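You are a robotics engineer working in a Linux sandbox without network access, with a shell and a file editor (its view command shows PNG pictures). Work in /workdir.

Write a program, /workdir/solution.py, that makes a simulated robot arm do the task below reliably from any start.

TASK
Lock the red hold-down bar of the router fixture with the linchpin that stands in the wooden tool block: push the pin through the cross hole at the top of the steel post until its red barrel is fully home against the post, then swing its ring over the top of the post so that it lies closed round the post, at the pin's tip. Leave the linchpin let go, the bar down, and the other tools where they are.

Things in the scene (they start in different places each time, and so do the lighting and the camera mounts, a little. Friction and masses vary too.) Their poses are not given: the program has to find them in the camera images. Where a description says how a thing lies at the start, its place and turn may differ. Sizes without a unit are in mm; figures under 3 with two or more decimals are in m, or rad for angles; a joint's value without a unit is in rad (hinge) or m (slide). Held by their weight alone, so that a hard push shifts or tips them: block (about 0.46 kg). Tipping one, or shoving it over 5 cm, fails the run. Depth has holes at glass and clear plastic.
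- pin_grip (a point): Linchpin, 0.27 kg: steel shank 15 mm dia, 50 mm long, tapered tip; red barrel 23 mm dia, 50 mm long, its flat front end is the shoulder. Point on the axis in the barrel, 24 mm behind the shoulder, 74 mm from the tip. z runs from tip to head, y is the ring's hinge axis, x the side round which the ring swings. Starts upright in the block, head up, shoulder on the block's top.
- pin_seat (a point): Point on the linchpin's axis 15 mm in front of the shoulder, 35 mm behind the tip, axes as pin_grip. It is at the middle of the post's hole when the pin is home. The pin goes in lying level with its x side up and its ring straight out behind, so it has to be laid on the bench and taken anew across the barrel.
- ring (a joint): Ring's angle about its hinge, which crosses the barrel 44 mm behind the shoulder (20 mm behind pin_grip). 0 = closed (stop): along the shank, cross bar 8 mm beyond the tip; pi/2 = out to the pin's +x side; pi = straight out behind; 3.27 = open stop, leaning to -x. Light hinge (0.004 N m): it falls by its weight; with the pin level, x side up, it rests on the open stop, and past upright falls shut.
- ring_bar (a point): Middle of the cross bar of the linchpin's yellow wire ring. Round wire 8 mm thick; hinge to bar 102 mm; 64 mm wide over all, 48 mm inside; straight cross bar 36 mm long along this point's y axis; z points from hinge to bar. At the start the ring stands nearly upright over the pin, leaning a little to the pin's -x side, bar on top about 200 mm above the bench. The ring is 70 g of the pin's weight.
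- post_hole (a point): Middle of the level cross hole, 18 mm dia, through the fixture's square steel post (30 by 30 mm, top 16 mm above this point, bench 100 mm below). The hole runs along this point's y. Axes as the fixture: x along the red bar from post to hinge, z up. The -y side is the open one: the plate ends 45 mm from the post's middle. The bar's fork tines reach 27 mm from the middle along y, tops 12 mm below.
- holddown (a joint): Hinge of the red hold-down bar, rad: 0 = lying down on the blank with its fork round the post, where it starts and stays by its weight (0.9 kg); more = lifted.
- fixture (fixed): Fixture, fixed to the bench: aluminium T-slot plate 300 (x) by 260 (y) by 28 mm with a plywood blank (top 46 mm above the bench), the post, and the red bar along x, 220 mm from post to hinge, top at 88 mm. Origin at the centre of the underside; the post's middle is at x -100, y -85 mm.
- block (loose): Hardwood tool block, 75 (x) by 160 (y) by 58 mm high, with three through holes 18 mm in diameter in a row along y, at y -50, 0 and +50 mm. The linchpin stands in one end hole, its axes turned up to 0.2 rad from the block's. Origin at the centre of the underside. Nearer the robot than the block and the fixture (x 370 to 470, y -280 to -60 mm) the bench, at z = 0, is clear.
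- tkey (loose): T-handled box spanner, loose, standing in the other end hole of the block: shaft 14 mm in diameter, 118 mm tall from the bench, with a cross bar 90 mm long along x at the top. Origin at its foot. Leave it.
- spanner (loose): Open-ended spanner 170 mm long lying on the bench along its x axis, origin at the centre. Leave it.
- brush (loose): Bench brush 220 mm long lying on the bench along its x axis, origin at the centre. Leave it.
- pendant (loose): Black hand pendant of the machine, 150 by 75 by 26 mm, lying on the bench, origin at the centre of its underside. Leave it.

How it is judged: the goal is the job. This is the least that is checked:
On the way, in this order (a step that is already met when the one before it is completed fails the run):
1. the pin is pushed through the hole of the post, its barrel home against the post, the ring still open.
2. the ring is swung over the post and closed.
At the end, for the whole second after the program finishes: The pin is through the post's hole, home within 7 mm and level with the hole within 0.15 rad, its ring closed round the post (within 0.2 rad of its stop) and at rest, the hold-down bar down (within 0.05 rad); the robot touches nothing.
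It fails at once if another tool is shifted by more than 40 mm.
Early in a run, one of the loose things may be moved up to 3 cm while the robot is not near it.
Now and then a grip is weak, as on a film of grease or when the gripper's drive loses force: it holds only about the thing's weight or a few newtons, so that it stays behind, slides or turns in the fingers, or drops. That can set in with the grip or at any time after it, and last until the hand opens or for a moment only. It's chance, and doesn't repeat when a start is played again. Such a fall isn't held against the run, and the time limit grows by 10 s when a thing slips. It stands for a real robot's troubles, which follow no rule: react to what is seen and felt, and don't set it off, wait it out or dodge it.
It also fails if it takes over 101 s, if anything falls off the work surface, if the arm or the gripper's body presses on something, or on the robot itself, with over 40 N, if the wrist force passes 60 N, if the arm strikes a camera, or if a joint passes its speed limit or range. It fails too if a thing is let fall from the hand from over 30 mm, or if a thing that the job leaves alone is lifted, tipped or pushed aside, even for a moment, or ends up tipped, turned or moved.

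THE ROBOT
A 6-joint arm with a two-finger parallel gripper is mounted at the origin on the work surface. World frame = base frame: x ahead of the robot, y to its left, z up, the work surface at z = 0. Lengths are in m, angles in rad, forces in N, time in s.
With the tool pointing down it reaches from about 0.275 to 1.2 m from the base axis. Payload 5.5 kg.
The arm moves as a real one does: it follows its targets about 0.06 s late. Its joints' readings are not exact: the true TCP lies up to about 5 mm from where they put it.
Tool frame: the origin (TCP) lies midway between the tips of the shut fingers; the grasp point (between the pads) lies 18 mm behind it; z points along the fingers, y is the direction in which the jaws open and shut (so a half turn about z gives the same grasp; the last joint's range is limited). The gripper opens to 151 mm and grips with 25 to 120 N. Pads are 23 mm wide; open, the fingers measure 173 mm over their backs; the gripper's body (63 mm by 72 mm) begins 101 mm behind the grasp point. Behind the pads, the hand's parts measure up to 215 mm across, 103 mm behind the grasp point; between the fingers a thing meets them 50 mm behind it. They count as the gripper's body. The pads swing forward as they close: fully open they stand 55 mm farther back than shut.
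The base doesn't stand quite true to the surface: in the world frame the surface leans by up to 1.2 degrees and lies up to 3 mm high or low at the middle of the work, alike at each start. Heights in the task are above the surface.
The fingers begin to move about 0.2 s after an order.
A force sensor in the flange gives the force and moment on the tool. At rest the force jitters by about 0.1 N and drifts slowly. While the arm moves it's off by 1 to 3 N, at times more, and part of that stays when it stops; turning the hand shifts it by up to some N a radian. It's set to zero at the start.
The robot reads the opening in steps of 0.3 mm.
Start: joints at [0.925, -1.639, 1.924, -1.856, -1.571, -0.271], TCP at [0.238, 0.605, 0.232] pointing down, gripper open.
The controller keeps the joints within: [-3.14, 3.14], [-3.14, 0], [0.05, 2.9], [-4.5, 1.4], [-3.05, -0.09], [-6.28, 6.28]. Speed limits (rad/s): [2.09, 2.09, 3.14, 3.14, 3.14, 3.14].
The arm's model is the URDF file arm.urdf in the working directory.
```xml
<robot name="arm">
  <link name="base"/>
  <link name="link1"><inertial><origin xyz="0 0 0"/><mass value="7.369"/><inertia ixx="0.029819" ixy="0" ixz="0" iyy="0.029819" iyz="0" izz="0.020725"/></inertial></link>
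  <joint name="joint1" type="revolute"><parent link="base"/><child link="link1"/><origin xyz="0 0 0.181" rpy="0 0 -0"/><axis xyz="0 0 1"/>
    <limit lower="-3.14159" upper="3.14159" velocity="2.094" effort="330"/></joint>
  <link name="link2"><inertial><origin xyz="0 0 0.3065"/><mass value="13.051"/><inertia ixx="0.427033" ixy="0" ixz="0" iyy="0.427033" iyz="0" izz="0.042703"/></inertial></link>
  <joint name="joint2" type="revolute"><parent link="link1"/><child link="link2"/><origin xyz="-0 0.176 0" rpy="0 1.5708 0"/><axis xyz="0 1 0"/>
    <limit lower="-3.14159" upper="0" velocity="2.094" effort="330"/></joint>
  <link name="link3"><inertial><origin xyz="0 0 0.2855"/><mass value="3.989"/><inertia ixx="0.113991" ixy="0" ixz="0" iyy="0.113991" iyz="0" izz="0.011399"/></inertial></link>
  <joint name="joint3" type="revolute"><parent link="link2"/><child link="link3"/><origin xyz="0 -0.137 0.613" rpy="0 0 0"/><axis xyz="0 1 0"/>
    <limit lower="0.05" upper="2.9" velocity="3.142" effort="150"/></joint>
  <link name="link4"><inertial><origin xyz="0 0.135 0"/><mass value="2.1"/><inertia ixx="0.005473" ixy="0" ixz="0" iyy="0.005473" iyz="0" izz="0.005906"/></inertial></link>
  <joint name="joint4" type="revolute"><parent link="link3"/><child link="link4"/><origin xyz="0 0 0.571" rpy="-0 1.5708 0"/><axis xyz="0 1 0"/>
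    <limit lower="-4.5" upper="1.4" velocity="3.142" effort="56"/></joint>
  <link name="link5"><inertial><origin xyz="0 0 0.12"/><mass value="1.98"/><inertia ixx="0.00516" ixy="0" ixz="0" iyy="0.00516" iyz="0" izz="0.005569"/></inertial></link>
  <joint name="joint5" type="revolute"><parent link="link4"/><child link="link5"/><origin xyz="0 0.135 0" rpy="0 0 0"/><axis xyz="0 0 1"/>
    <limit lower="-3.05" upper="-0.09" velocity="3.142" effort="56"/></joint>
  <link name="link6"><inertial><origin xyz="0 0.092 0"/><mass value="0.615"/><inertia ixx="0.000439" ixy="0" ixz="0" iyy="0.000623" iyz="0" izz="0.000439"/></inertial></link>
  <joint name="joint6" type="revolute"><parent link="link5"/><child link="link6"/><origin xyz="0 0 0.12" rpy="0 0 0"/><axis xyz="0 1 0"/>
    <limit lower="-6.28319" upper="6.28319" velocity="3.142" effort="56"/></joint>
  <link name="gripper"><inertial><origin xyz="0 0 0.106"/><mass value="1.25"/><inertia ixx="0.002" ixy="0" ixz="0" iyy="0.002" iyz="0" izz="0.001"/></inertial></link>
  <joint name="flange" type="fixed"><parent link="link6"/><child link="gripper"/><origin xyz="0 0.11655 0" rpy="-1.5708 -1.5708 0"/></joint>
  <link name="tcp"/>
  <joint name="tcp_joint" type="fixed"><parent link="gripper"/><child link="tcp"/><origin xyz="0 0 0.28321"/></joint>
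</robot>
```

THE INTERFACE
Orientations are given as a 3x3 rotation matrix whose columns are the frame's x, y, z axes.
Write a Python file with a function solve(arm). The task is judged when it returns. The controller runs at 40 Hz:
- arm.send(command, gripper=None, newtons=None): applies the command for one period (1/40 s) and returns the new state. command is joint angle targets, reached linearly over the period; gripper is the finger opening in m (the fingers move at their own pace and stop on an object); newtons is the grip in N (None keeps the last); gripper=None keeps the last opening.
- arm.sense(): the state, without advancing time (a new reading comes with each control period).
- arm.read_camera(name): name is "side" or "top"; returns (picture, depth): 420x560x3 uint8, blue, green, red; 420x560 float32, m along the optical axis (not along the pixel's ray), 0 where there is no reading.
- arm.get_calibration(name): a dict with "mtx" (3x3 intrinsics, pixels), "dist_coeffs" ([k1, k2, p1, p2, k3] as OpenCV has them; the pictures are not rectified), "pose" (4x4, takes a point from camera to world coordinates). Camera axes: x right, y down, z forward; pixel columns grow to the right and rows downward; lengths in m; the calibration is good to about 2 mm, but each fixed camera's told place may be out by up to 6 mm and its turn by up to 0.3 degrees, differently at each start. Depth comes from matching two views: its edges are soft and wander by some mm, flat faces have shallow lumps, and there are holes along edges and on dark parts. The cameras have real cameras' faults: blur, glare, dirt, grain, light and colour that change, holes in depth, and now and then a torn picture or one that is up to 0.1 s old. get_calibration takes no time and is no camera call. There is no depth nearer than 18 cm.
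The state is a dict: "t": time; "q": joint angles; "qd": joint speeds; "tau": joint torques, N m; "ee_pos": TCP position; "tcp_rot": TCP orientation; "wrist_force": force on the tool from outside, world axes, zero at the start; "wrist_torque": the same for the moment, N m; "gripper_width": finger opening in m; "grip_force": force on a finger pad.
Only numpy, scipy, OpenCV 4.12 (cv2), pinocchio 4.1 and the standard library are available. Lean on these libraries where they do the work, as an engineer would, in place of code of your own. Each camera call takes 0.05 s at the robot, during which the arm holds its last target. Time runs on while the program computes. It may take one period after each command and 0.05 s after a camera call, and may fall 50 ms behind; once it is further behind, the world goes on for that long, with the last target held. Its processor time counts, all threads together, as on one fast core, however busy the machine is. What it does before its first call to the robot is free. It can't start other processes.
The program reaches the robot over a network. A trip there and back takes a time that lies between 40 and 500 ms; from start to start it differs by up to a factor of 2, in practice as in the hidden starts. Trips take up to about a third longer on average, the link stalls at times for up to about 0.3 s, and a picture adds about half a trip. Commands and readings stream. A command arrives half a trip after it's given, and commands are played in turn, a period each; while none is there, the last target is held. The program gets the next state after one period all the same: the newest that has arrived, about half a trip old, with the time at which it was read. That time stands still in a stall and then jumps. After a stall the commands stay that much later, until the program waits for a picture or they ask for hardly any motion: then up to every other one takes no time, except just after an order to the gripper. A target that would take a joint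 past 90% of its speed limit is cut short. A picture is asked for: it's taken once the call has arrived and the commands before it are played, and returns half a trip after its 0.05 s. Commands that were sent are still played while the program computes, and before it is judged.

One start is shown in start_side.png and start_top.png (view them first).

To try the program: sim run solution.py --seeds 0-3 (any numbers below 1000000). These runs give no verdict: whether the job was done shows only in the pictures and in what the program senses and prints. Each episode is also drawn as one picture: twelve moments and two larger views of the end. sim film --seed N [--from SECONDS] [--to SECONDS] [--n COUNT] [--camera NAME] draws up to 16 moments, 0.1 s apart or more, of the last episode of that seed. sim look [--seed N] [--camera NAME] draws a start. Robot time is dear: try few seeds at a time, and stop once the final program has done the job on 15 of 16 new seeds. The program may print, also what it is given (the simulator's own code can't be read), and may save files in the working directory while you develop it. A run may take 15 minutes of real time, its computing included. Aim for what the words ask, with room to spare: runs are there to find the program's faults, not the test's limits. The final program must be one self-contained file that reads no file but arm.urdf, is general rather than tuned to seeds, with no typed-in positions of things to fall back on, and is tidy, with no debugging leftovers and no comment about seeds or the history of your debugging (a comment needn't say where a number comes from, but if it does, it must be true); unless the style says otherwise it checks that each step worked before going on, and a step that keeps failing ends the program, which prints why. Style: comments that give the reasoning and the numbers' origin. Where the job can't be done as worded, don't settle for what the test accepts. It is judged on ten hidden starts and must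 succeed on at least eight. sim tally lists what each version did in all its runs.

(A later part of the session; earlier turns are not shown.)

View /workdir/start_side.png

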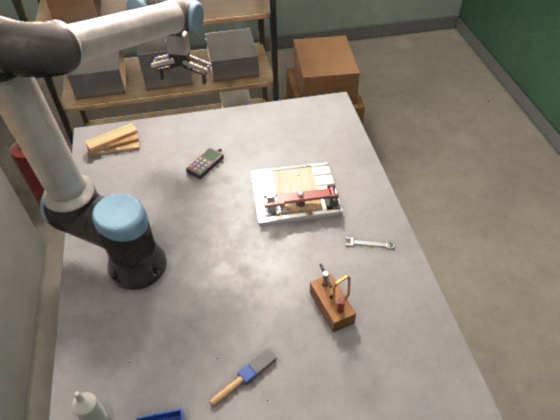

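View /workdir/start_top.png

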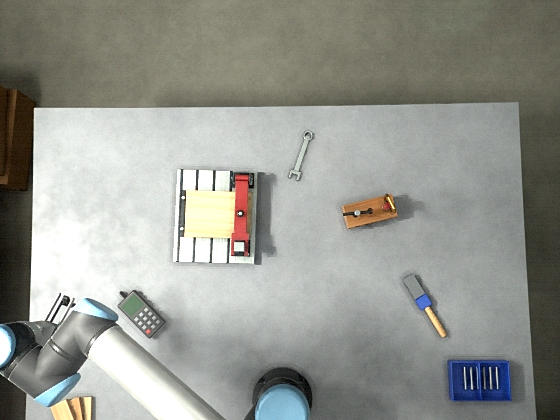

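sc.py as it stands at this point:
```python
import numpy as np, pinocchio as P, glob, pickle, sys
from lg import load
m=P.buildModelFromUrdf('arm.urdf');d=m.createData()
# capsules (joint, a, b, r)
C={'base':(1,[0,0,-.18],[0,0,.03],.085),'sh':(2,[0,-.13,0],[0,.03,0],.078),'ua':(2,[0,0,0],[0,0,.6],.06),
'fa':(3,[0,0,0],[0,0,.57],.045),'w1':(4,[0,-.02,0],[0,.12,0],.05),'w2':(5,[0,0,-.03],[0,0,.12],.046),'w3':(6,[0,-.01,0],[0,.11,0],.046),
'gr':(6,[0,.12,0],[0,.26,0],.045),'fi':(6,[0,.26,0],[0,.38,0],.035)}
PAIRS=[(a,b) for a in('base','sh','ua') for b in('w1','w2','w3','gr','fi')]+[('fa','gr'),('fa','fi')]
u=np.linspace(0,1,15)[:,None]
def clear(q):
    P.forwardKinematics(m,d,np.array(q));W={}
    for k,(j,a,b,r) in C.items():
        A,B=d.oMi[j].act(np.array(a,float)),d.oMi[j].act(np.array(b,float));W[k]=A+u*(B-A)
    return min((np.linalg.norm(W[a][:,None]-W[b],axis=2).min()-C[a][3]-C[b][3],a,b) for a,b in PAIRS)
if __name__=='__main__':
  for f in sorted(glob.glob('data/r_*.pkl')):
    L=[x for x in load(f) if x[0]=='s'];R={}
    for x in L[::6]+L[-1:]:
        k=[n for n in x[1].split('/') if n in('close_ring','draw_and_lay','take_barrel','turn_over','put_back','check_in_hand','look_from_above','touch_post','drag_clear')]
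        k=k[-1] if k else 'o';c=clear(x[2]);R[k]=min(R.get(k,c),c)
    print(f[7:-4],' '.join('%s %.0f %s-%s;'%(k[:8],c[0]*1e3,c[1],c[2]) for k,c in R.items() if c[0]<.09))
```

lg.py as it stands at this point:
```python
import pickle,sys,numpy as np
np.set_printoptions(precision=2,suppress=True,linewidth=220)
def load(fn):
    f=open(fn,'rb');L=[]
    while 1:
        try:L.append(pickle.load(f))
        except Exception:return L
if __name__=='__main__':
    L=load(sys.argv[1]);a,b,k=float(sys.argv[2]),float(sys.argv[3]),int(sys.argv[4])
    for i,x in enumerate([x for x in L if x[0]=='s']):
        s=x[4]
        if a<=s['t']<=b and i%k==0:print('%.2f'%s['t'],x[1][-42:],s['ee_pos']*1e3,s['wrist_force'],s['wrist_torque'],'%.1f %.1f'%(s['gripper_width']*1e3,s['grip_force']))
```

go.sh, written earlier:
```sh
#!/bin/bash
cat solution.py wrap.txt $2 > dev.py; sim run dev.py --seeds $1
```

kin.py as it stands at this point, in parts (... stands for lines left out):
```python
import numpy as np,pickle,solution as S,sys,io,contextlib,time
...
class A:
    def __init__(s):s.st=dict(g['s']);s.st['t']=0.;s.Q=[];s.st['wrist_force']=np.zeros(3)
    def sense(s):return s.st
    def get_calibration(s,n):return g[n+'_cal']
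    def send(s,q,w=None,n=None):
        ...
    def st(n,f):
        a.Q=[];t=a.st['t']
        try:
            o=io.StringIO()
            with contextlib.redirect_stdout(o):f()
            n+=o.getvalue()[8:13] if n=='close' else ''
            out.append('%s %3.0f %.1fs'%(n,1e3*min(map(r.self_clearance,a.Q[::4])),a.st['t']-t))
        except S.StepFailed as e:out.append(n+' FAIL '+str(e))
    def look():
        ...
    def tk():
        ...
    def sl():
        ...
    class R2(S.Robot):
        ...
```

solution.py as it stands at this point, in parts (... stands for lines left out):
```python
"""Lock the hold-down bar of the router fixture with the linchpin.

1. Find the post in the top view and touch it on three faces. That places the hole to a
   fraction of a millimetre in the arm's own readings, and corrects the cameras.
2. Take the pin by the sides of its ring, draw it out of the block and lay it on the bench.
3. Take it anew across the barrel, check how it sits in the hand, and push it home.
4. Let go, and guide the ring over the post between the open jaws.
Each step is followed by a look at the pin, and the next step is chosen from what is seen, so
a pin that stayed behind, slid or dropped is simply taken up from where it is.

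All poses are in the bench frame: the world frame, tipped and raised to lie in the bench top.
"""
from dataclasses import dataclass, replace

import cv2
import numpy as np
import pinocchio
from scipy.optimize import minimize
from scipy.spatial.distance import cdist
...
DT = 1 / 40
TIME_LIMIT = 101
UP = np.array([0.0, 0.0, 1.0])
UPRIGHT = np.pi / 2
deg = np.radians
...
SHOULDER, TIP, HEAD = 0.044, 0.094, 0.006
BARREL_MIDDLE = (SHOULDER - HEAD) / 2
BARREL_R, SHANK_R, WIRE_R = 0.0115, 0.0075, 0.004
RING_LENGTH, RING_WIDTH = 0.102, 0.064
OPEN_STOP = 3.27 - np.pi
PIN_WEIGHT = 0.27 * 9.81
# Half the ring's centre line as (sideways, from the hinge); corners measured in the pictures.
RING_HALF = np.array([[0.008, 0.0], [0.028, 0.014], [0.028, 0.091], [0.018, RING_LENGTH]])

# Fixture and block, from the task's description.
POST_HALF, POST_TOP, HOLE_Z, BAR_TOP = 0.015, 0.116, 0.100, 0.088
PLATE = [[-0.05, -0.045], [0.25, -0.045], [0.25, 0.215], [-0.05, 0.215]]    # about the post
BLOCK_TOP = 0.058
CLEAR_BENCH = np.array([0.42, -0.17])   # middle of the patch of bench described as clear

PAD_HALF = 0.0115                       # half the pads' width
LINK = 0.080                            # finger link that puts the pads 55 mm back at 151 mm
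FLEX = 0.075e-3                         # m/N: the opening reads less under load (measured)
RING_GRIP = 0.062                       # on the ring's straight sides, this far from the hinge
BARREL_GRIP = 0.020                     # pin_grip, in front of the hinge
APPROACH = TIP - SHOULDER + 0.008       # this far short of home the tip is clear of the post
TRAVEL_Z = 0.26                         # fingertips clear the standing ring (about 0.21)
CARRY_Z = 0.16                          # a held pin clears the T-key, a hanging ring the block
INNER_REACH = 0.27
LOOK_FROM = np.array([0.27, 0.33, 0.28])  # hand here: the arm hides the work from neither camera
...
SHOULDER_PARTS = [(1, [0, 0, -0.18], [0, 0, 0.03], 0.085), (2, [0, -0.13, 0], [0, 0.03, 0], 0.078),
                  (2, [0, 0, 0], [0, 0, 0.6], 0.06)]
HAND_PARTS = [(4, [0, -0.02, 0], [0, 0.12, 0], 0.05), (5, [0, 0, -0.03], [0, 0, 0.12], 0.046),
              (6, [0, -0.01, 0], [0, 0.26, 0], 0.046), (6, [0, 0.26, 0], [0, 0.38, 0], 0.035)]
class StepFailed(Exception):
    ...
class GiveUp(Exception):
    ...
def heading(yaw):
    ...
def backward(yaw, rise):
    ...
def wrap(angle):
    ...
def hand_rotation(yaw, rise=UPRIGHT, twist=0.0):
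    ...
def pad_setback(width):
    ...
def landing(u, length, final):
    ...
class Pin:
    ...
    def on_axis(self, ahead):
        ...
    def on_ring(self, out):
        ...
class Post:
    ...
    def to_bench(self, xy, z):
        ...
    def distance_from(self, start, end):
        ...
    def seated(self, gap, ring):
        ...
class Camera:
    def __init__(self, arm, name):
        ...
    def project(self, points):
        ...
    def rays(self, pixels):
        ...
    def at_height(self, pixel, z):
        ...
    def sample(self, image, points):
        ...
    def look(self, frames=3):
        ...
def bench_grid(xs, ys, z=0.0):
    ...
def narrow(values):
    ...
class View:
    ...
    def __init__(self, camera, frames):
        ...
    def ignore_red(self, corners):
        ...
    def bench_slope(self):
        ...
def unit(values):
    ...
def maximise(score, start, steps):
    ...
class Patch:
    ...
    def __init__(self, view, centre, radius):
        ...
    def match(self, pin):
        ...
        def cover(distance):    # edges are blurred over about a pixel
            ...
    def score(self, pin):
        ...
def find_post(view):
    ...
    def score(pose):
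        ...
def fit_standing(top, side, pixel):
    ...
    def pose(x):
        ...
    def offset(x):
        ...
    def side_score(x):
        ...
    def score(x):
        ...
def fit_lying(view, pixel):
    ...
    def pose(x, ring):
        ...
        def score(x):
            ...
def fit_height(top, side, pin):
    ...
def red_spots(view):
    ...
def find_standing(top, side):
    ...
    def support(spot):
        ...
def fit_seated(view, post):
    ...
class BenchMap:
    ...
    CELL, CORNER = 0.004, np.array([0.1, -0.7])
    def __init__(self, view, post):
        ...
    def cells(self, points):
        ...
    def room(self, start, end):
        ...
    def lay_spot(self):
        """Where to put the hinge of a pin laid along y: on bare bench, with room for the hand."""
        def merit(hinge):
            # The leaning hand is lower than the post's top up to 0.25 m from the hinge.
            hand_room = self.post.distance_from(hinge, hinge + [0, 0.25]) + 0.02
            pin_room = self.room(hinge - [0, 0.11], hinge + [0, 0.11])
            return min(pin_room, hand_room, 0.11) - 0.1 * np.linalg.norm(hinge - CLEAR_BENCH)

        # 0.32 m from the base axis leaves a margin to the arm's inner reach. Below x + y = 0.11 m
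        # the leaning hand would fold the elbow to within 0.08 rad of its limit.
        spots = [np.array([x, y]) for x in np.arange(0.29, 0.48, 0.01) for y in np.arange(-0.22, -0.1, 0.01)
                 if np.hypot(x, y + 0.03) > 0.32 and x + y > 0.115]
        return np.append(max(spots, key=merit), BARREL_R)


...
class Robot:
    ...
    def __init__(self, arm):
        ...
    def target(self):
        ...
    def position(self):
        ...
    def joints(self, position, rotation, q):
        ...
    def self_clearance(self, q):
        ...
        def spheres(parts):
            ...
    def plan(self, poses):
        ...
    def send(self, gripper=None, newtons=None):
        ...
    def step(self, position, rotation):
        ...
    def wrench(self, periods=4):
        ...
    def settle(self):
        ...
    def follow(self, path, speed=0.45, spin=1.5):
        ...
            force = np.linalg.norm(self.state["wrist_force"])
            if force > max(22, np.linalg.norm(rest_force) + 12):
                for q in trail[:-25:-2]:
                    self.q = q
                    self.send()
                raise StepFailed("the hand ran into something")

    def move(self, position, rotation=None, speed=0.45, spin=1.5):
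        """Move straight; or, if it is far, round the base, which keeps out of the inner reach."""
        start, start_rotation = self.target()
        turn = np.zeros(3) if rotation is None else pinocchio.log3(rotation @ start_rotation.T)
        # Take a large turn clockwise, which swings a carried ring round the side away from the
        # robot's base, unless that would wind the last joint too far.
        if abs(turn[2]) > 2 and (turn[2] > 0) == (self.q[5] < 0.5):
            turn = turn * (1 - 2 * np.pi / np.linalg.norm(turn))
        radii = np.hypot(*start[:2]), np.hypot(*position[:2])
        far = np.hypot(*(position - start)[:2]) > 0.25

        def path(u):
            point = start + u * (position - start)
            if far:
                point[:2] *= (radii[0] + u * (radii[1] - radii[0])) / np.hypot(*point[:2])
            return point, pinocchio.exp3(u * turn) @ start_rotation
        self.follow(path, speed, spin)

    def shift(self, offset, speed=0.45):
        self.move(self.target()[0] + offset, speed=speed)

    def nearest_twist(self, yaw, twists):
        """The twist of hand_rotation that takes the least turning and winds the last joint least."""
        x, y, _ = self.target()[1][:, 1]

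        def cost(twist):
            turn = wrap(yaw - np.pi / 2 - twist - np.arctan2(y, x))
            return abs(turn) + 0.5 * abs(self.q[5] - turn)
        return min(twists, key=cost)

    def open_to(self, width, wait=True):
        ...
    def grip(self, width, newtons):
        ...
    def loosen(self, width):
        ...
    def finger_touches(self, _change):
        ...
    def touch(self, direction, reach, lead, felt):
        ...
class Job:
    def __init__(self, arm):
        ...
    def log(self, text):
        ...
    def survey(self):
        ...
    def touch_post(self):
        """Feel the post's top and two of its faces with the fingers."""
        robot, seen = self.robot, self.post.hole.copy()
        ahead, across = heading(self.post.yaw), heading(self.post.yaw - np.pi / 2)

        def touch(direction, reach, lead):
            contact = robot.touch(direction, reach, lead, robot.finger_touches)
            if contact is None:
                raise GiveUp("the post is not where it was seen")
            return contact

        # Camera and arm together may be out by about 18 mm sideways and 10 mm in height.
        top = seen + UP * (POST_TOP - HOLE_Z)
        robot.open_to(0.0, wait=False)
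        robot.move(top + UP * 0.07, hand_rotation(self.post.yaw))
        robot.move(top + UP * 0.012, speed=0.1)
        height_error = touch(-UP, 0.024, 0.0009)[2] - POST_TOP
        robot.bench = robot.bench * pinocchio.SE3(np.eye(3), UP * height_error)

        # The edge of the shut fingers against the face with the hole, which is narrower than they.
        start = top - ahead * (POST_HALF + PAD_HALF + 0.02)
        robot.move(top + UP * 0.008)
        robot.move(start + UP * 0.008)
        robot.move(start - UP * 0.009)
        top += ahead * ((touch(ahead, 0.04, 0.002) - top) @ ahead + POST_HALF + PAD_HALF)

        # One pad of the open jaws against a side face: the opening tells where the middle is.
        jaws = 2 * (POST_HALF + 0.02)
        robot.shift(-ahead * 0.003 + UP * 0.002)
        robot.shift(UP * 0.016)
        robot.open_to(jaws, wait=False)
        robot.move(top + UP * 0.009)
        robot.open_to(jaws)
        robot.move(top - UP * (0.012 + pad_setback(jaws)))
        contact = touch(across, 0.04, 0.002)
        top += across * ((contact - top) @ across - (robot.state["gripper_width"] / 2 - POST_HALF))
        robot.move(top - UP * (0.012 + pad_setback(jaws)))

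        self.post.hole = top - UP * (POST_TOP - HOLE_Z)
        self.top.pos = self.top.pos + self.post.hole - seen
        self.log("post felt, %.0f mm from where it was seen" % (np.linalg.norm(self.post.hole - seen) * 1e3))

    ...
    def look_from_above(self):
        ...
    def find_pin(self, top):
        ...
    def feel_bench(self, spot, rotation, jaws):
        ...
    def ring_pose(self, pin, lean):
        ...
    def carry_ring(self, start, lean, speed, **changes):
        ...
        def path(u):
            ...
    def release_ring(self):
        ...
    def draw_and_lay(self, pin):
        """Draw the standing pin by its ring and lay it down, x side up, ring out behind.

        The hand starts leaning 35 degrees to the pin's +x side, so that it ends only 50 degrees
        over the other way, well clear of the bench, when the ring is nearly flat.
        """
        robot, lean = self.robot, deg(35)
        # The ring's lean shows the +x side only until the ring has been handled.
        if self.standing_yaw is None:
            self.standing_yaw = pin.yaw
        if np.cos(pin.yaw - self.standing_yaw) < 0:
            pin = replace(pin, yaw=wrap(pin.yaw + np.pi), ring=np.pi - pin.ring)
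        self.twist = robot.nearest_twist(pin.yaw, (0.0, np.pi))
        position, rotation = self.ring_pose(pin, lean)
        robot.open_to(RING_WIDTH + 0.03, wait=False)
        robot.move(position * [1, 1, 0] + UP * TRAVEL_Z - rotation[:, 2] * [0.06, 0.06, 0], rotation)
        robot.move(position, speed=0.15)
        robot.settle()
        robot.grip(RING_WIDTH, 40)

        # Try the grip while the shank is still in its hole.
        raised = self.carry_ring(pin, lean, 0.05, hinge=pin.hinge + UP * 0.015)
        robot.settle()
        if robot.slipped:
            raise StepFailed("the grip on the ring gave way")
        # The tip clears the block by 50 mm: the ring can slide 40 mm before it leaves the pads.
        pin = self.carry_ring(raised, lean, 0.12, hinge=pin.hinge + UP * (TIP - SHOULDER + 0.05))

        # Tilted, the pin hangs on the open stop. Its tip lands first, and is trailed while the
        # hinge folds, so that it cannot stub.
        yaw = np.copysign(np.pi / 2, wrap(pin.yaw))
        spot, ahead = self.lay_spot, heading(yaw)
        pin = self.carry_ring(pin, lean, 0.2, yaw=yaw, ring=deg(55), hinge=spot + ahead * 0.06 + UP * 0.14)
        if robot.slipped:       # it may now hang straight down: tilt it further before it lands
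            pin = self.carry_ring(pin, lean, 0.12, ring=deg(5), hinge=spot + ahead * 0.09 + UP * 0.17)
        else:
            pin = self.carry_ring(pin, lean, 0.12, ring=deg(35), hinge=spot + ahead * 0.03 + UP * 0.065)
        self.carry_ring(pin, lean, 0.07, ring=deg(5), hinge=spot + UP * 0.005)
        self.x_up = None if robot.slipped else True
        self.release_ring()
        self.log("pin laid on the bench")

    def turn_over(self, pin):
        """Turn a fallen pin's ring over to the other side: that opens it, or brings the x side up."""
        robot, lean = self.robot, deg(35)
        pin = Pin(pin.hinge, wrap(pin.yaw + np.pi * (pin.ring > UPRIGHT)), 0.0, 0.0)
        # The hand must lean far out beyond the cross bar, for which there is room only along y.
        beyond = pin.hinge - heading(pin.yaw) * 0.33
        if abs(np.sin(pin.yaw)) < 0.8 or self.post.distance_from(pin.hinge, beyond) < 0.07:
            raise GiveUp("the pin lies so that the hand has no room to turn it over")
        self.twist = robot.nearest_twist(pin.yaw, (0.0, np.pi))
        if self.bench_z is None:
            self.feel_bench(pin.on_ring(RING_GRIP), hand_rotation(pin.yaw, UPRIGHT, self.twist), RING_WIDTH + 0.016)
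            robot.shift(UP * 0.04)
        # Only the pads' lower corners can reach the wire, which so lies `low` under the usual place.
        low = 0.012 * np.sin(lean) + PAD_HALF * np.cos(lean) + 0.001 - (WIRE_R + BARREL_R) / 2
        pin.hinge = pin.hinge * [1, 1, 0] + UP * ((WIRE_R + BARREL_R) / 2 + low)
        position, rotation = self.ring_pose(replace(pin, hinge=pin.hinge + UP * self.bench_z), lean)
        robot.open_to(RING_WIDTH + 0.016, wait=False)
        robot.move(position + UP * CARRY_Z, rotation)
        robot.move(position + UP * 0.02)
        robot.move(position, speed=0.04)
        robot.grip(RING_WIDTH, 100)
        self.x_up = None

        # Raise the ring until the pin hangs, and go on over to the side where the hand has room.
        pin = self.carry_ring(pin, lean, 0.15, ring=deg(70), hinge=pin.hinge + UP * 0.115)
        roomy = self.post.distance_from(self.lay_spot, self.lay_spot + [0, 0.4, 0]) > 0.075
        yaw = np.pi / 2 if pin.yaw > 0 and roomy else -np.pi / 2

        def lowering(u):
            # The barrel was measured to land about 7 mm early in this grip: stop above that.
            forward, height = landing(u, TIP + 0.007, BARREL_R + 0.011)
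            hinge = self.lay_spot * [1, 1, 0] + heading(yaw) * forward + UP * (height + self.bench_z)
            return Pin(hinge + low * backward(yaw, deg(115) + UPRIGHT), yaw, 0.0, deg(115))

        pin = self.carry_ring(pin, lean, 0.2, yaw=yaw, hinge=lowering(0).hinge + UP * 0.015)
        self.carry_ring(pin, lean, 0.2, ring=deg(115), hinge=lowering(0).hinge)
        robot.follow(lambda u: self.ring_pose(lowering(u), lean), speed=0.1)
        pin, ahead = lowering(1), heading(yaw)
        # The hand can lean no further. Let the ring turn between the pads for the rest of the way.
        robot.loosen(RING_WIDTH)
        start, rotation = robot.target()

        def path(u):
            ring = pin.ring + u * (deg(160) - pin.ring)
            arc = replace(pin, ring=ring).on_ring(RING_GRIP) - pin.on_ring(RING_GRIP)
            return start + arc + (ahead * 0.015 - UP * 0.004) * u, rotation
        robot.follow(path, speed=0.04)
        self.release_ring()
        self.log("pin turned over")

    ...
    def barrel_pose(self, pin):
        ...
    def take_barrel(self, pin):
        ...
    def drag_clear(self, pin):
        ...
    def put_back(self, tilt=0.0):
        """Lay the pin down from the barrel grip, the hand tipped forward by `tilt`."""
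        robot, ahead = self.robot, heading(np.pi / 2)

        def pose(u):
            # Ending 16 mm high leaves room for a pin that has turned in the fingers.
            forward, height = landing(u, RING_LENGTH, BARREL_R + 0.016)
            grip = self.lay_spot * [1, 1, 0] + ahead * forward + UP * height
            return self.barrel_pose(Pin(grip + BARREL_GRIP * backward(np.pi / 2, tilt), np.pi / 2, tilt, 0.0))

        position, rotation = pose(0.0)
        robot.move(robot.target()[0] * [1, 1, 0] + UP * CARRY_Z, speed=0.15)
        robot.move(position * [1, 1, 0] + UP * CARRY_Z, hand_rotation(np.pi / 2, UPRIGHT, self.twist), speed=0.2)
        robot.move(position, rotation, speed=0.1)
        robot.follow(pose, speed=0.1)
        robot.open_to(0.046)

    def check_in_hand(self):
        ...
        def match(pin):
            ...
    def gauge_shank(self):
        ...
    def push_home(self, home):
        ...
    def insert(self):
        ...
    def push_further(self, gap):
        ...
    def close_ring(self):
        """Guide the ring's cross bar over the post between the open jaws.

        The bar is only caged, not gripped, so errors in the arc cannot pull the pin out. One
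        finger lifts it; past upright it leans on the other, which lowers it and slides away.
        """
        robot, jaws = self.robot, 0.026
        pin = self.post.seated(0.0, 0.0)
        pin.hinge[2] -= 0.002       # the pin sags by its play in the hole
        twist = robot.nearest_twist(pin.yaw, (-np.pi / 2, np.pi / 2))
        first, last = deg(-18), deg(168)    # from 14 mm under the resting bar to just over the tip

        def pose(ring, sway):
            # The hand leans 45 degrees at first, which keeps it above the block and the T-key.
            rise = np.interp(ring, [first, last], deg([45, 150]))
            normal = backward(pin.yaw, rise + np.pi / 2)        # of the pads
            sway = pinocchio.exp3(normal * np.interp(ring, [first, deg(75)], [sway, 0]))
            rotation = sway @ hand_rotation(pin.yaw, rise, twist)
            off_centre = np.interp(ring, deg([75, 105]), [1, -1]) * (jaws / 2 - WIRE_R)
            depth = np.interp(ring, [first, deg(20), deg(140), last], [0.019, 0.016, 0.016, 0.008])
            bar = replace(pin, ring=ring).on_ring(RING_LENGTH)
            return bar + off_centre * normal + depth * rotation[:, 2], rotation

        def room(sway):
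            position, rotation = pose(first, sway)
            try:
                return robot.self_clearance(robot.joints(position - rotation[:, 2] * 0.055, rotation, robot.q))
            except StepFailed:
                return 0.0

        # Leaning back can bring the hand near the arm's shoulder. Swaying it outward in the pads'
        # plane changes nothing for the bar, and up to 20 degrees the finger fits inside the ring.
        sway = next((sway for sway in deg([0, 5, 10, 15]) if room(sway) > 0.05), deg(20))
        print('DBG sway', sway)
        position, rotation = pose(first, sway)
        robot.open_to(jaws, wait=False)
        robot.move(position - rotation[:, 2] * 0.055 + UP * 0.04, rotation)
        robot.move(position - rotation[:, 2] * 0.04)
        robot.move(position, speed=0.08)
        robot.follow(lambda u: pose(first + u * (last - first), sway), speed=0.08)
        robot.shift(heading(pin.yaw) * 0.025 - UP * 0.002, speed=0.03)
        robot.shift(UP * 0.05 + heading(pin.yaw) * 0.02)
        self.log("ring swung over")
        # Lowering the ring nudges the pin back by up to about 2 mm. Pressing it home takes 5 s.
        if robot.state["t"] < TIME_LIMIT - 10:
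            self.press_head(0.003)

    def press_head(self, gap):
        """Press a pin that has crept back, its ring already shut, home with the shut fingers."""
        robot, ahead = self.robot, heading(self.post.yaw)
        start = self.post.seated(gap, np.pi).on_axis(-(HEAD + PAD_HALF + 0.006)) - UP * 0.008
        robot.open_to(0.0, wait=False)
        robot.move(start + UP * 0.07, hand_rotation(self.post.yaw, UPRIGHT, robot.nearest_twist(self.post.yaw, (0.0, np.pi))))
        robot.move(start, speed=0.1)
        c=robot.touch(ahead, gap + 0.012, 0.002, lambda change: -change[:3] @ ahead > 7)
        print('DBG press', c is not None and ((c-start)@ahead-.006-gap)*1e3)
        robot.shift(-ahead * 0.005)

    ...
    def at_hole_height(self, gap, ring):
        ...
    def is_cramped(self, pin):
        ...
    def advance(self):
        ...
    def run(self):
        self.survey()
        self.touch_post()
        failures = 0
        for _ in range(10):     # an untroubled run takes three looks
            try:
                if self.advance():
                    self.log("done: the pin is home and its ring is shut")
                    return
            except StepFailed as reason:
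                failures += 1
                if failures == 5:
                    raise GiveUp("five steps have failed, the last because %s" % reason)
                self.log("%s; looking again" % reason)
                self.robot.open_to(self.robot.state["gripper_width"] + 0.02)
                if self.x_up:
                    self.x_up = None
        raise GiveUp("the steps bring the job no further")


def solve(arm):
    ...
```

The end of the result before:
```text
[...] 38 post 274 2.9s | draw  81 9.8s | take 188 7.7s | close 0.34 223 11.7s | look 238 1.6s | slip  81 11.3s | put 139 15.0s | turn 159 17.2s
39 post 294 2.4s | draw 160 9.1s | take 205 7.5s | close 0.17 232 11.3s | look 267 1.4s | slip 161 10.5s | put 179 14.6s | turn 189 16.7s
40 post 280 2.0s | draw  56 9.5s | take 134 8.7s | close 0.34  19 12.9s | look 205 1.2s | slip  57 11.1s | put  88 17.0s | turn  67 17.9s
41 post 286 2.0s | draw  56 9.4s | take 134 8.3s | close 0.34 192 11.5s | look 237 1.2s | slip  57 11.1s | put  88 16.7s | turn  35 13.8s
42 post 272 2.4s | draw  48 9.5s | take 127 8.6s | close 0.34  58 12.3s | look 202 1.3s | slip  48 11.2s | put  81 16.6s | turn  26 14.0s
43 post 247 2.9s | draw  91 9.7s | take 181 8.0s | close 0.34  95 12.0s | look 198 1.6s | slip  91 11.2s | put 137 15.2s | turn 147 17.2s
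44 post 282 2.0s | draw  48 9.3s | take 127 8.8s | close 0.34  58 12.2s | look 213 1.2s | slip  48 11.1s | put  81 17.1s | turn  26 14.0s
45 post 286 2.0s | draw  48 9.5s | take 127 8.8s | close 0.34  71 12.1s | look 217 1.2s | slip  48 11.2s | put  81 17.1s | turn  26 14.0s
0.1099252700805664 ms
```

```bash
cd /workdir && python3 - <<'E'
s=open('solution.py').read()
def rep(a,b):
    global s
    assert s.count(a)==1,a
    s=s.replace(a,b)
rep('''    def move(self, position, rotation=None, speed=0.45, spin=1.5):
        """Move straight; or, if it is far, round the base, which keeps out of the inner reach."""
''','''    def route(self, position, rotation):
        """The way to a pose: straight; or, if it is far, round the base and its inner reach."""
''')
rep('''        self.follow(path, speed, spin)

    def shift''','''        return path

    def room_to(self, position, rotation):
        """The least self-clearance on the way to a pose, 0 if it is out of reach."""
        try:
            plan = self.plan(map(self.route(position, rotation), np.linspace(0, 1, 12)))
        except StepFailed:
            return 0.0
        return min(map(self.self_clearance, plan))

    def move(self, position, rotation=None, speed=0.45, spin=1.5):
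        self.follow(self.route(position, rotation), speed, spin)

    def shift''')
a=s.index("        def room(sway):");b=s.index("        robot.move(position, speed=0.08)\n        robot.follow(lambda u: pose(first")
s=s[:a]+'''        def behind(sway, back, up):
            position, rotation = pose(first, sway)
            return position - rotation[:, 2] * back + UP * up, rotation

        # Leaning back can bring the hand near the arm's shoulder. Swaying it outward in the pads'
        # plane changes nothing for the bar, and up to 20 degrees the finger fits inside the ring.
        sway = next((sway for sway in deg([0, 7, 14]) if robot.room_to(*behind(sway, 0.055, 0)) > 0.05), deg(20))
        print('DBG sway', sway)
        robot.open_to(jaws, wait=False)
        robot.move(*behind(sway, 0.055, 0.04))
        robot.move(*behind(sway, 0.04, 0))
'''+s[b:].replace("robot.move(position, speed=0.08)\n        robot.follow(lambda u: pose(first","robot.move(*pose(first, sway), speed=0.08)\n        robot.follow(lambda u: pose(first",1)
rep("within 0.08 rad of its limit","within 0.1 rad of its limit")
rep("Below x + y = 0.11 m","Below x + y = 0.115 m")
open('solution.py','w').write(s)
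E
sed -i 's/getvalue()\[8:13\]/getvalue()[8:12]/' kin.py; python3 kin.py | awk -F'|' '{print substr($1,1,2),$4}' | column -c 200; ./go.sh 12,25,30
```

```text
seed 12: ran (69.81 s, 0.92 s of it while the program computed)
  peaks (forces smoothed over 0.04 s; joint_speed as a share of its limit): {'wrist_N': 24.95, 'joint_speed': 0.73}
  printed:
    LOG data/r_4504995166.pkl
     12.7 s: post felt, 10 mm from where it was seen
    DBG seated -20.127373099327087 1.4247881978740349 [ 0.493 -0.013]
    DBG standing Pin(hinge=array([ 0.444, -0.217,  0.102]), yaw=-1.877237997199551, rise=1.5707963267948966, ring=1.4457687285416168) 0.714967836122891
     25.9 s: pin laid on the bench
    DBG seated -37.405335426330566 3.4298206309464314 [ 0.546 -0.001]
    DBG lying Pin(hinge=array([ 0.288, -0.168,  0.011]), yaw=-1.5372291527548754, rise=0.0, ring=-0.07) 0.9051740846959291
    DBG in hand 1.3322676295501878e-15 -0.12840734641020557 0.7132595054169526 0.1015186769971017
    DBG gauge [-0.237 -0.03   0.078] False
    DBG pushed 2.3425054136001555 [-1.89  -9.356  1.43 ] [0. 0. 0.] False
     52.4 s: pin home
    DBG sway 0.3490658503988659
     61.1 s: ring swung over
    DBG press 0.15532632454343023
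    DBG seated 2.911139965057373 2.957129074134111 [0.923 0.742]
     68.4 s: done: the pin is home and its ring is shut
seed 25: ran (70.08 s, 1.07 s of it while the program computed)
  peaks (forces smoothed over 0.04 s; joint_speed as a share of its limit): {'wrist_N': 28.88, 'joint_speed': 0.74}
  printed:
    LOG data/r_4505084267.pkl
     14.7 s: post felt, 6 mm from where it was seen
    DBG seated 14.831003367900848 1.8430141786721088 [0.108 0.02 ]
    DBG standing Pin(hinge=array([ 0.485, -0.219,  0.102]), yaw=-1.1729198232119522, rise=1.5707963267948966, ring=1.4368219306021086) 0.7553079552670423
     28.0 s: pin laid on the bench
    DBG seated 1.0213775634765625 1.5393872231235162 [0.166 0.008]
    DBG lying Pin(hinge=array([ 0.319, -0.196,  0.011]), yaw=-1.5540048002781597, rise=0.0, ring=-0.07) 0.8959272282500491
    DBG in hand 1.3322676295501878e-15 -0.12840734641020557 0.6963735104979346 0.10106799169334843
    DBG gauge [-0.137  0.06   0.075] False
    DBG pushed 1.574969956925622 [ -3.643 -17.939  -0.719] [0. 0. 0.] False
     52.5 s: pin home
    DBG sway 0.0
     60.7 s: ring swung over
    DBG press 0.043598074752877226
    DBG seated 1.5180730819702148 3.105211265879222 [0.928 0.821]
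     68.7 s: done: the pin is home and its ring is shut
seed 30: ran (79.02 s, 1.27 s of it while the program computed)
  peaks (forces smoothed over 0.04 s; joint_speed as a share of its limit): {'wrist_N': 22.57, 'joint_speed': 0.74}
  printed:
    LOG data/r_4505048908.pkl
     13.8 s: post felt, 4 mm from where it was seen
    DBG seated -11.383902549743652 3.4255901535325726 [0.16  0.036]
    DBG standing Pin(hinge=array([ 0.583, -0.245,  0.102]), yaw=-1.8351415325864675, rise=1.5707963267948966, ring=1.4450461447395648) 0.6827605525329996
     27.1 s: pin laid on the bench
    DBG seated -10.13916015625 3.434927614527293 [0.114 0.001]
    DBG lying Pin(hinge=array([ 0.289, -0.166,  0.011]), yaw=-1.572277001935204, rise=0.0, ring=-0.07) 0.902272075600981
    DBG in hand 1.3322676295501878e-15 -0.12840734641020557 0.8132864488198697 0.09956744109781632
     38.8 s: the pin slid out of the fingers; looking again
    DBG seated -10.099463701248169 3.428809457021304 [0.12  0.002]
    DBG lying Pin(hinge=array([ 0.266, -0.166,  0.011]), yaw=-3.072945234903586, rise=0.0, ring=-0.07) 0.9075622602297592
    DBG in hand 1.3322676295501878e-15 -0.12840734641020557 0.8036373662325319 0.08331997569833983
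    DBG gauge [-0.123  0.066  0.961] False
    DBG pushed 2.252342894551669 [  0.107 -12.085  -1.842] [0. 0. 0.] False
     62.3 s: pin home
    DBG sway 0.0
     70.2 s: ring swung over
    DBG press -0.006889761060326245
    DBG seated 1.6757698059082031 3.197558935480662 [0.921 0.765]
     77.7 s: done: the pin is home and its ring is shut
seed 12 drawn, picture: /workdir/pics/film_87_12.png
seed 25 drawn, picture: /workdir/pics/film_87_25.png
seed 30 drawn, picture: /workdir/pics/film_87_30.png
3 run
bash: column: command not found
```

```bash
cd /workdir && python3 kin.py | awk -F'|' '{printf "%s %s;", substr($1,1,2),$4}'; echo; python3 - <<'E'
from sc import *
L=[x for x in load('data/r_4504995166.pkl') if x[0]=='s']
print(min(clear(x[2]) for x in L[::3]))
E
python3 lg.py data/r_4504995166.pkl 55.5 61 8; cat im2.py; python3 im2.py 4504995166,top,68,0.355,0.26,0.1 4505084267,top,68,0.404,0.075,0.1 4505048908,top,77,0.444,0.02,0.1
```

View /workdir/pics/film_87_12.png

```text
0   close 0.0 145 11.5s ;1   close 0.0 209 11.7s ;2   close 0.0 165 11.4s ;3   close 0.0 178 11.6s ;4   close 0.0  91 11.8s ;5   close 0.0 236 11.4s ;6   close 0.0 233 11.4s ;7   close 0.1  66 12.0s ;8   close 0.0 205 11.7s ;9   close 0.0 258 11.4s ;10  close 0.0 182 11.5s ;11  close 0.0 120 11.7s ;12  close 0.2  54 12.2s ;13  close 0.0 220 11.4s ;14  close 0.0 246 11.5s ;15  close 0.0  89 11.8s ;16  close 0.0  68 12.0s ;17  close 0.0 175 11.5s ;18  close 0.0  62 12.0s ;19  close 0.0 122 11.6s ;20  close 0.0 188 11.6s ;21  close 0.0 190 11.3s ;22  close 0.0 210 11.7s ;23  close 0.0  82 11.9s ;24  close 0.0 157 11.6s ;25  close 0.0 139 11.7s ;26  close 0.0 223 11.6s ;27  close 0.0  98 11.8s ;28  close 0.0 145 11.5s ;29  close 0.0  77 11.9s ;30  close 0.0 216 11.6s ;31  close 0.0 175 11.5s ;32  close 0.0 123 11.7s ;33  close 0.0 141 11.6s ;34  close 0.0 218 11.6s ;35  close 0.0 179 11.9s ;36  close 0.0 179 11.6s ;37  close 0.0 192 11.5s ;38  close 0.0 197 11.6s ;39  close 0.0 208 11.3s ;40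  close 0.3  19 12.9s ;41  close 0.0 149 11.5s ;42  close 0.3  58 12.3s ;43  close 0.1  62 12.1s ;44  close 0.3  58 12.2s ;45  close 0.2  54 12.2s ;0. ;
(np.float64(0.05293321526639598), 'ua', 'w2')
55.52 advance/close_ring/move/follow/step [324.08 102.03 140.42] [0.44 1.81 1.16] [-2.42 -0.59  0.05] 26.1 0.0
55.73 advance/close_ring/move/follow/step [324.06 102.82 134.96] [0.08 1.32 5.57] [-2.09 -0.51  0.08] 26.1 0.0
55.92 advance/close_ring/move/follow/step [321.28 111.35  96.58] [ 0.49  1.58 -2.27] [-2.71 -0.64  0.09] 26.1 0.0
56.12 advance/close_ring/move/follow/step [320.77 114.2   88.64] [0.03 0.86 2.68] [-2.43 -0.62  0.06] 26.1 0.0
56.33 advance/close_ring/move/follow/step [316.35 131.64  72.49] [0.74 1.84 0.86] [-2.37 -0.62  0.05] 26.1 0.0
56.52 run/advance/close_ring/follow/step [313.57 141.53  63.55] [-0.1   2.72  1.85] [-2.43 -0.61  0.08] 26.1 0.0
56.73 run/advance/close_ring/follow/step [313.78 141.1   64.03] [-0.31  2.02  1.86] [-2.46 -0.64  0.07] 26.1 0.0
56.92 run/advance/close_ring/follow/step [313.73 139.98  66.93] [-0.01  1.97  1.13] [-2.43 -0.63  0.05] 26.1 0.0
57.12 run/advance/close_ring/follow/step [313.62 137.77  73.68] [-0.5   3.04  0.98] [-2.43 -0.6   0.06] 26.1 0.1
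57.33 run/advance/close_ring/follow/step [313.74 135.    86.61] [0.35 1.75 0.68] [-2.34 -0.55  0.08] 26.1 0.2
57.52 run/advance/close_ring/follow/step [314.61 134.23 104.87] [ 0.05  0.78 -0.82] [-2.03 -0.45  0.09] 26.1 0.2
57.73 run/advance/close_ring/follow/step [316.84 138.42 127.61] [ 0.32  1.02 -0.09] [-1.67 -0.29  0.11] 26.1 0.2
57.92 run/advance/close_ring/follow/step [320.85 150.6  150.83] [-1.12  0.54  0.91] [-1.4  -0.1   0.14] 26.1 0.5
58.12 run/advance/close_ring/follow/step [326.95 171.39 170.89] [-0.33 -0.02  1.52] [-0.54 -0.08  0.04] 26.1 0.3
58.33 run/advance/close_ring/follow/step [334.1  198.01 183.04] [-1.83  3.51  1.13] [ 0.59  0.08 -0.01] 26.1 0.1
58.52 run/advance/close_ring/follow/step [339.13 217.96 188.27] [-0.28  1.97  0.31] [ 0.93 -0.24  0.03] 26.1 0.0
58.73 run/advance/close_ring/follow/step [344.85 241.18 184.56] [-0.92  2.78 -0.25] [ 1.52 -0.39  0.06] 26.1 0.0
58.92 run/advance/close_ring/follow/step [350.19 263.91 171.43] [ 0.76  0.72 -0.26] [ 1.85 -0.46  0.04] 26.1 0.0
59.12 run/advance/close_ring/follow/step [353.89 280.02 156.33] [-0.03  2.01 -0.17] [ 2.4  -0.59  0.06] 26.1 0.1
59.33 run/advance/close_ring/follow/step [356.59 291.45 143.53] [-0.04  1.15 -1.56] [ 2.64 -0.62  0.03] 26.1 0.1
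59.52 run/advance/close_ring/follow/step [358.06 297.81 133.5 ] [-0.53  1.36 -1.23] [ 2.77 -0.67  0.03] 26.1 0.1
59.73 run/advance/close_ring/follow/step [358.76 300.85 127.42] [-0.14  0.41 -1.47] [ 2.82 -0.68  0.03] 26.1 0.1
59.92 close_ring/shift/move/follow/step [359.03 301.94 125.01] [ 0.29  1.02 -1.07] [ 2.84 -0.69  0.01] 26.1 0.1
60.12 close_ring/shift/move/follow/step [359.08 302.12 124.75] [ 0.3   0.48 -1.14] [ 2.76 -0.66  0.  ] 26.1 0.1
60.33 close_ring/shift/move/follow/step [359.73 304.95 124.55] [ 0.13  0.91 -0.74] [ 2.75 -0.66  0.05] 26.1 0.1
60.52 close_ring/shift/move/follow/step [361.94 314.07 123.71] [-0.34 -0.2  -0.5 ] [ 2.66 -0.63  0.02] 26.1 0.0
60.73 close_ring/shift/move/follow/step [364.17 323.36 122.84] [-0.07  1.23 -1.91] [ 2.68 -0.62  0.03] 26.1 0.0
60.92 close_ring/shift/move/follow/step [364.91 326.41 122.56] [-0.16  0.44 -1.12] [ 2.67 -0.63  0.02] 26.1 0.0
import sys,cv2,numpy as np
from lg import load
from geo import *
o=[]
for a in sys.argv[1:]:
    fn,c,t,x,y,z=a.split(',');L=load('data/r_%s.pkl'%fn);cal={v[1]:v[2] for v in L if v[0]=='cal'}
    im=np.median([v[3] for v in L if v[0]=='im' and v[1]==c and v[2]>float(t)][:3],0).astype('u1')
    o.append(crop(im,proj(cal[c],[float(x),float(y),float(z)])[0],52,4))
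while len(o)%4:o.append(0*o[0])
cv2.imwrite('z.png',np.vstack([np.hstack(o[i:i+4]) for i in range(0,len(o),4)]))
```

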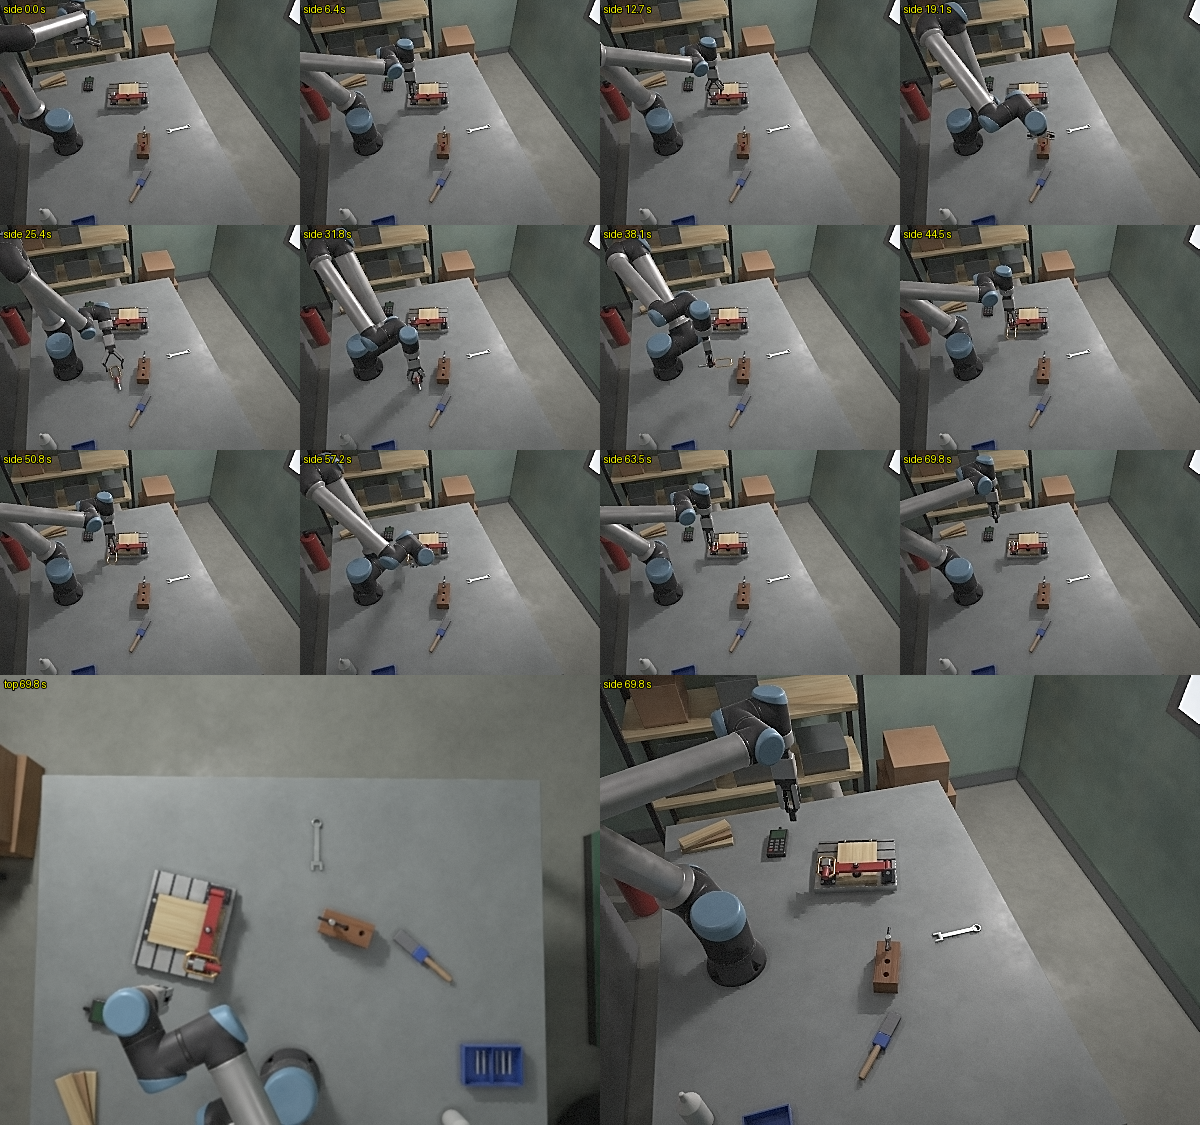

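```bash
cd /workdir && cp solution.py solution_dbg.py && python3 - <<'E'
import re
s=open('solution.py').read()
s=re.sub(r"\n *print\('DBG.*","",s)
def rep(a,b):
    global s
    assert s.count(a)==1,a
    s=s.replace(a,b)
rep("        c=robot.touch(ahead, gap","        robot.touch(ahead, gap")
rep('''        robot.move(start + UP * 0.07, hand_rotation(self.post.yaw, UPRIGHT, robot.nearest_twist(self.post.yaw, (0.0, np.pi))))
''','''        twist = robot.nearest_twist(self.post.yaw)
        robot.move(start + UP * 0.07, hand_rotation(self.post.yaw, UPRIGHT, twist))
''')
rep("def nearest_twist(self, yaw, twists):","def nearest_twist(self, yaw, twists=(0.0, np.pi)):")
s=s.replace(", (0.0, np.pi))",")")
rep('''4. Let go, and guide the ring over the post between the open jaws.
Each step is followed by a look at the pin, and the next step is chosen from what is seen, so
a pin that stayed behind, slid or dropped is simply taken up from where it is.
''','''4. Let go, guide the ring over the post between the open jaws, and press the head home again.
Each step is checked by feel or by a look at the pin, and the next step is chosen from what is
found, so a pin that stayed behind, slid or dropped is taken up from where it is.
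''')
open('solution.py','w').write(s)
E
awk 'length>104{print FILENAME":"FNR": "length": "$0}' solution.py; python3 -m pyflakes solution.py 2>&1 | head; for n in $(grep -oP '^\s*def \K\w+|^[A-Z_]+(?= =)' solution.py); do c=$(grep -c "\b$n\b" solution.py); [ $c -lt 2 ] && echo unused $n; done
```

```text
solution.py:316: 110:                 starts += [[*(centre - back * heading(yaw))[:2], yaw] for back in np.arange(0.04, 0.17, 0.01)]
solution.py:348: 113:         guess = max((np.array([*x[:2], yaw, lean, *x[4:]]) for yaw in np.arange(-np.pi, 0, 0.1)), key=side_score)
solution.py:407: 108:     fits = [fit_standing(top, side, spot[0]) for spot in ranked if support(spot) > 0.3 * support(ranked[0])]
solution.py:427: 107:         grid = bench_grid(*(np.arange(low, high, self.CELL) for low, high in zip(self.CORNER, (0.9, 0.5))))
solution.py:454: 108:         spots = [np.array([x, y]) for x in np.arange(0.29, 0.48, 0.01) for y in np.arange(-0.22, -0.1, 0.01)
solution.py:488: 105:                 margin = np.minimum(q - self.model.lowerPositionLimit, self.model.upperPositionLimit - q)
solution.py:635: 105:         """Ease off most of the squeeze on a thing `width` wide, so that it may turn between the pads."""
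solution.py:739: 109:         self.log("post felt, %.0f mm from where it was seen" % (np.linalg.norm(self.post.hole - seen) * 1e3))
solution.py:752: 114:         view.ignore_red(self.post.to_bench([[-0.03, -0.03], [0.24, -0.03], [0.24, 0.03], [-0.03, 0.03]], BAR_TOP))
solution.py:847: 107:         pin = self.carry_ring(pin, lean, 0.2, yaw=yaw, ring=deg(55), hinge=spot + ahead * 0.06 + UP * 0.14)
solution.py:867: 116:             self.feel_bench(pin.on_ring(RING_GRIP), hand_rotation(pin.yaw, UPRIGHT, self.twist), RING_WIDTH + 0.016)
solution.py:960: 110:             return self.barrel_pose(Pin(grip + BARREL_GRIP * backward(np.pi / 2, tilt), np.pi / 2, tilt, 0.0))
solution.py:964: 113:         robot.move(position * [1, 1, 0] + UP * CARRY_Z, hand_rotation(np.pi / 2, UPRIGHT, self.twist), speed=0.2)
solution.py:1065: 108:         sagging = replace(level, rise=-sag, hinge=level.hinge - UP * sag * (SHOULDER + gap + POST_HALF / 2))
solution.py:1110: 113:         sway = next((sway for sway in deg([0, 7, 14]) if robot.room_to(*behind(sway, 0.055, 0)) > 0.05), deg(20))
solution.py:1138: 108:         return fit_height(self.top, self.side.look(), self.post.seated(gap, ring)).hinge[2] > HOLE_Z - 0.035
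```

```bash
cd /workdir && python3 - <<'E'
s=open('solution.py').read()
def rep(a,b):
    global s
    assert s.count(a)==1,a
    s=s.replace(a,b)
rep('''[:2], yaw] for back in np.arange(0.04, 0.17, 0.01)]''','''[:2], yaw]
                           for back in np.arange(0.04, 0.17, 0.01)]''')
rep('''np.arange(-np.pi, 0, 0.1)), key=side_score)''','''np.arange(-np.pi, 0, 0.1)),
                    key=side_score)''')
rep('''for spot in ranked if support(spot) > 0.3''','''for spot in ranked
            if support(spot) > 0.3''')
rep('''        grid = bench_grid(*(np.arange(low, high, self.CELL) for low, high in zip(self.CORNER, (0.9, 0.5))))
''','''        (x, y), cell = self.CORNER, self.CELL
        grid = bench_grid(np.arange(x, 0.9, cell), np.arange(y, 0.5, cell))
''')
rep('''np.arange(0.29, 0.48, 0.01) for y in np.arange(-0.22, -0.1, 0.01)
                 if''','''np.arange(0.29, 0.48, 0.01)
                 for y in np.arange(-0.22, -0.1, 0.01) if''')
rep('''                margin = np.minimum(q - self.model.lowerPositionLimit, self.model.upperPositionLimit - q)
                if margin.min() > 0.05:
''','''                if min(*(q - self.model.lowerPositionLimit), *(self.model.upperPositionLimit - q)) > 0.05:
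'''.replace("if min(*(q - self.model.lowerPositionLimit), *(self.model.upperPositionLimit - q)) > 0.05:","lower, upper = self.model.lowerPositionLimit, self.model.upperPositionLimit\n                if np.minimum(q - lower, upper - q).min() > 0.05:"))
rep("Ease off most of the squeeze on a thing `width` wide, so that it may turn between the pads.","Ease the squeeze on a thing `width` wide, so that it may turn between the pads.")
rep('''        self.top.pos = self.top.pos + self.post.hole - seen
        self.log("post felt, %.0f mm from where it was seen" % (np.linalg.norm(self.post.hole - seen) * 1e3))
''','''        error = self.post.hole - seen
        self.top.pos = self.top.pos + error
        self.log("post felt, %.0f mm from where it was seen" % (np.linalg.norm(error) * 1e3))
''')
rep('''        view.ignore_red(self.post.to_bench([[-0.03, -0.03], [0.24, -0.03], [0.24, 0.03], [-0.03, 0.03]], BAR_TOP))
''','''        view.ignore_red(self.post.to_bench(RED_BAR, BAR_TOP))
''')
rep('''BLOCK_TOP = 0.058
''','''RED_BAR = [[-0.03, -0.03], [0.24, -0.03], [0.24, 0.03], [-0.03, 0.03]]      # with a margin
BLOCK_TOP = 0.058
''')
rep('''ring=deg(55), hinge=spot + ahead * 0.06 + UP * 0.14)''','''ring=deg(55),
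                              hinge=spot + ahead * 0.06 + UP * 0.14)''')
rep('''            self.feel_bench(pin.on_ring(RING_GRIP), hand_rotation(pin.yaw, UPRIGHT, self.twist), RING_WIDTH + 0.016)
''','''            self.feel_bench(pin.on_ring(RING_GRIP), hand_rotation(pin.yaw, UPRIGHT, self.twist),
                            RING_WIDTH + 0.016)
''')
rep('''        robot, ahead = self.robot, heading(np.pi / 2)
''','''        robot, yaw = self.robot, np.pi / 2
''')
rep('''[1, 1, 0] + ahead * forward + UP * height
            return self.barrel_pose(Pin(grip + BARREL_GRIP * backward(np.pi / 2, tilt), np.pi / 2, tilt, 0.0))''','''[1, 1, 0] + heading(yaw) * forward + UP * height
            return self.barrel_pose(Pin(grip + BARREL_GRIP * backward(yaw, tilt), yaw, tilt, 0.0))''')
rep('''hand_rotation(np.pi / 2, UPRIGHT, self.twist), speed=0.2)''','''hand_rotation(yaw, UPRIGHT, self.twist), 0.2)''')
rep('''        sagging = replace(level, rise=-sag, hinge=level.hinge - UP * sag * (SHOULDER + gap + POST_HALF / 2))
''','''        overhang = SHOULDER + gap + POST_HALF / 2
        sagging = replace(level, rise=-sag, hinge=level.hinge - UP * sag * overhang)
''')
rep('''        sway = next((sway for sway in deg([0, 7, 14]) if robot.room_to(*behind(sway, 0.055, 0)) > 0.05), deg(20))
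''','''        for sway in deg([0, 7, 14, 20]):
            if robot.room_to(*behind(sway, 0.055, 0)) > 0.05:
                break
''')
rep('''        return fit_height(self.top, self.side.look(), self.post.seated(gap, ring)).hinge[2] > HOLE_Z - 0.035
''','''        pin = fit_height(self.top, self.side.look(), self.post.seated(gap, ring))
        return pin.hinge[2] > HOLE_Z - 0.035
''')
rep('''                self.log("%s; looking again" % reason)
''','''                if self.robot.held and not self.robot.slipped and self.robot.position()[2] > 0.06:
                    raise GiveUp("%s, and the pin is too high to be let go" % reason)
                self.log("%s; looking again" % reason)
''')
open('solution.py','w').write(s)
E
awk 'length>104{print FILENAME":"FNR": "length}' solution.py
cat > inj2.txt <<'E'
ST={}
def HOOK(names,s,q,g,n):
    if 'n' not in ST and g==0.0 and n==40:ST['n']=0
    if 'n' in ST:
        ST['n']+=1
        if ST['n']==128:g=0.0642;print('INJECT',s['t'],s['ee_pos'])
        if ST['n']==134:g=0.0
    return q,g,n
E
./go.sh 7,36 inj2.txt
```

```text
solution.py:460: 105
seed 7: ran (68.49 s, 0.77 s of it while the program computed)
  peaks (forces smoothed over 0.04 s; joint_speed as a share of its limit): {'wrist_N': 25.1, 'joint_speed': 0.73}
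  printed:
    LOG data/r_4658834369.pkl
     12.7 s: post felt, 4 mm from where it was seen
    INJECT 21.775 [ 0.29  -0.187  0.18 ]
     22.3 s: the pin slid out of the fingers; looking again
     51.6 s: pin home
     60.3 s: ring swung over
     67.2 s: done: the pin is home and its ring is shut
seed 36: ran (67.39 s, 0.86 s of it while the program computed)
  peaks (forces smoothed over 0.04 s; joint_speed as a share of its limit): {'wrist_N': 32.62, 'joint_speed': 0.74}
  printed:
    LOG data/r_4658834243.pkl
     14.5 s: post felt, 4 mm from where it was seen
    INJECT 24.0 [ 0.368 -0.227  0.209]
     24.6 s: the pin slid out of the fingers; looking again
     50.7 s: pin home
     58.8 s: ring swung over
     66.0 s: done: the pin is home and its ring is shut
seed 7 drawn, picture: /workdir/pics/film_89_7.png
seed 36 drawn, picture: /workdir/pics/film_89_36.png
2 run
```

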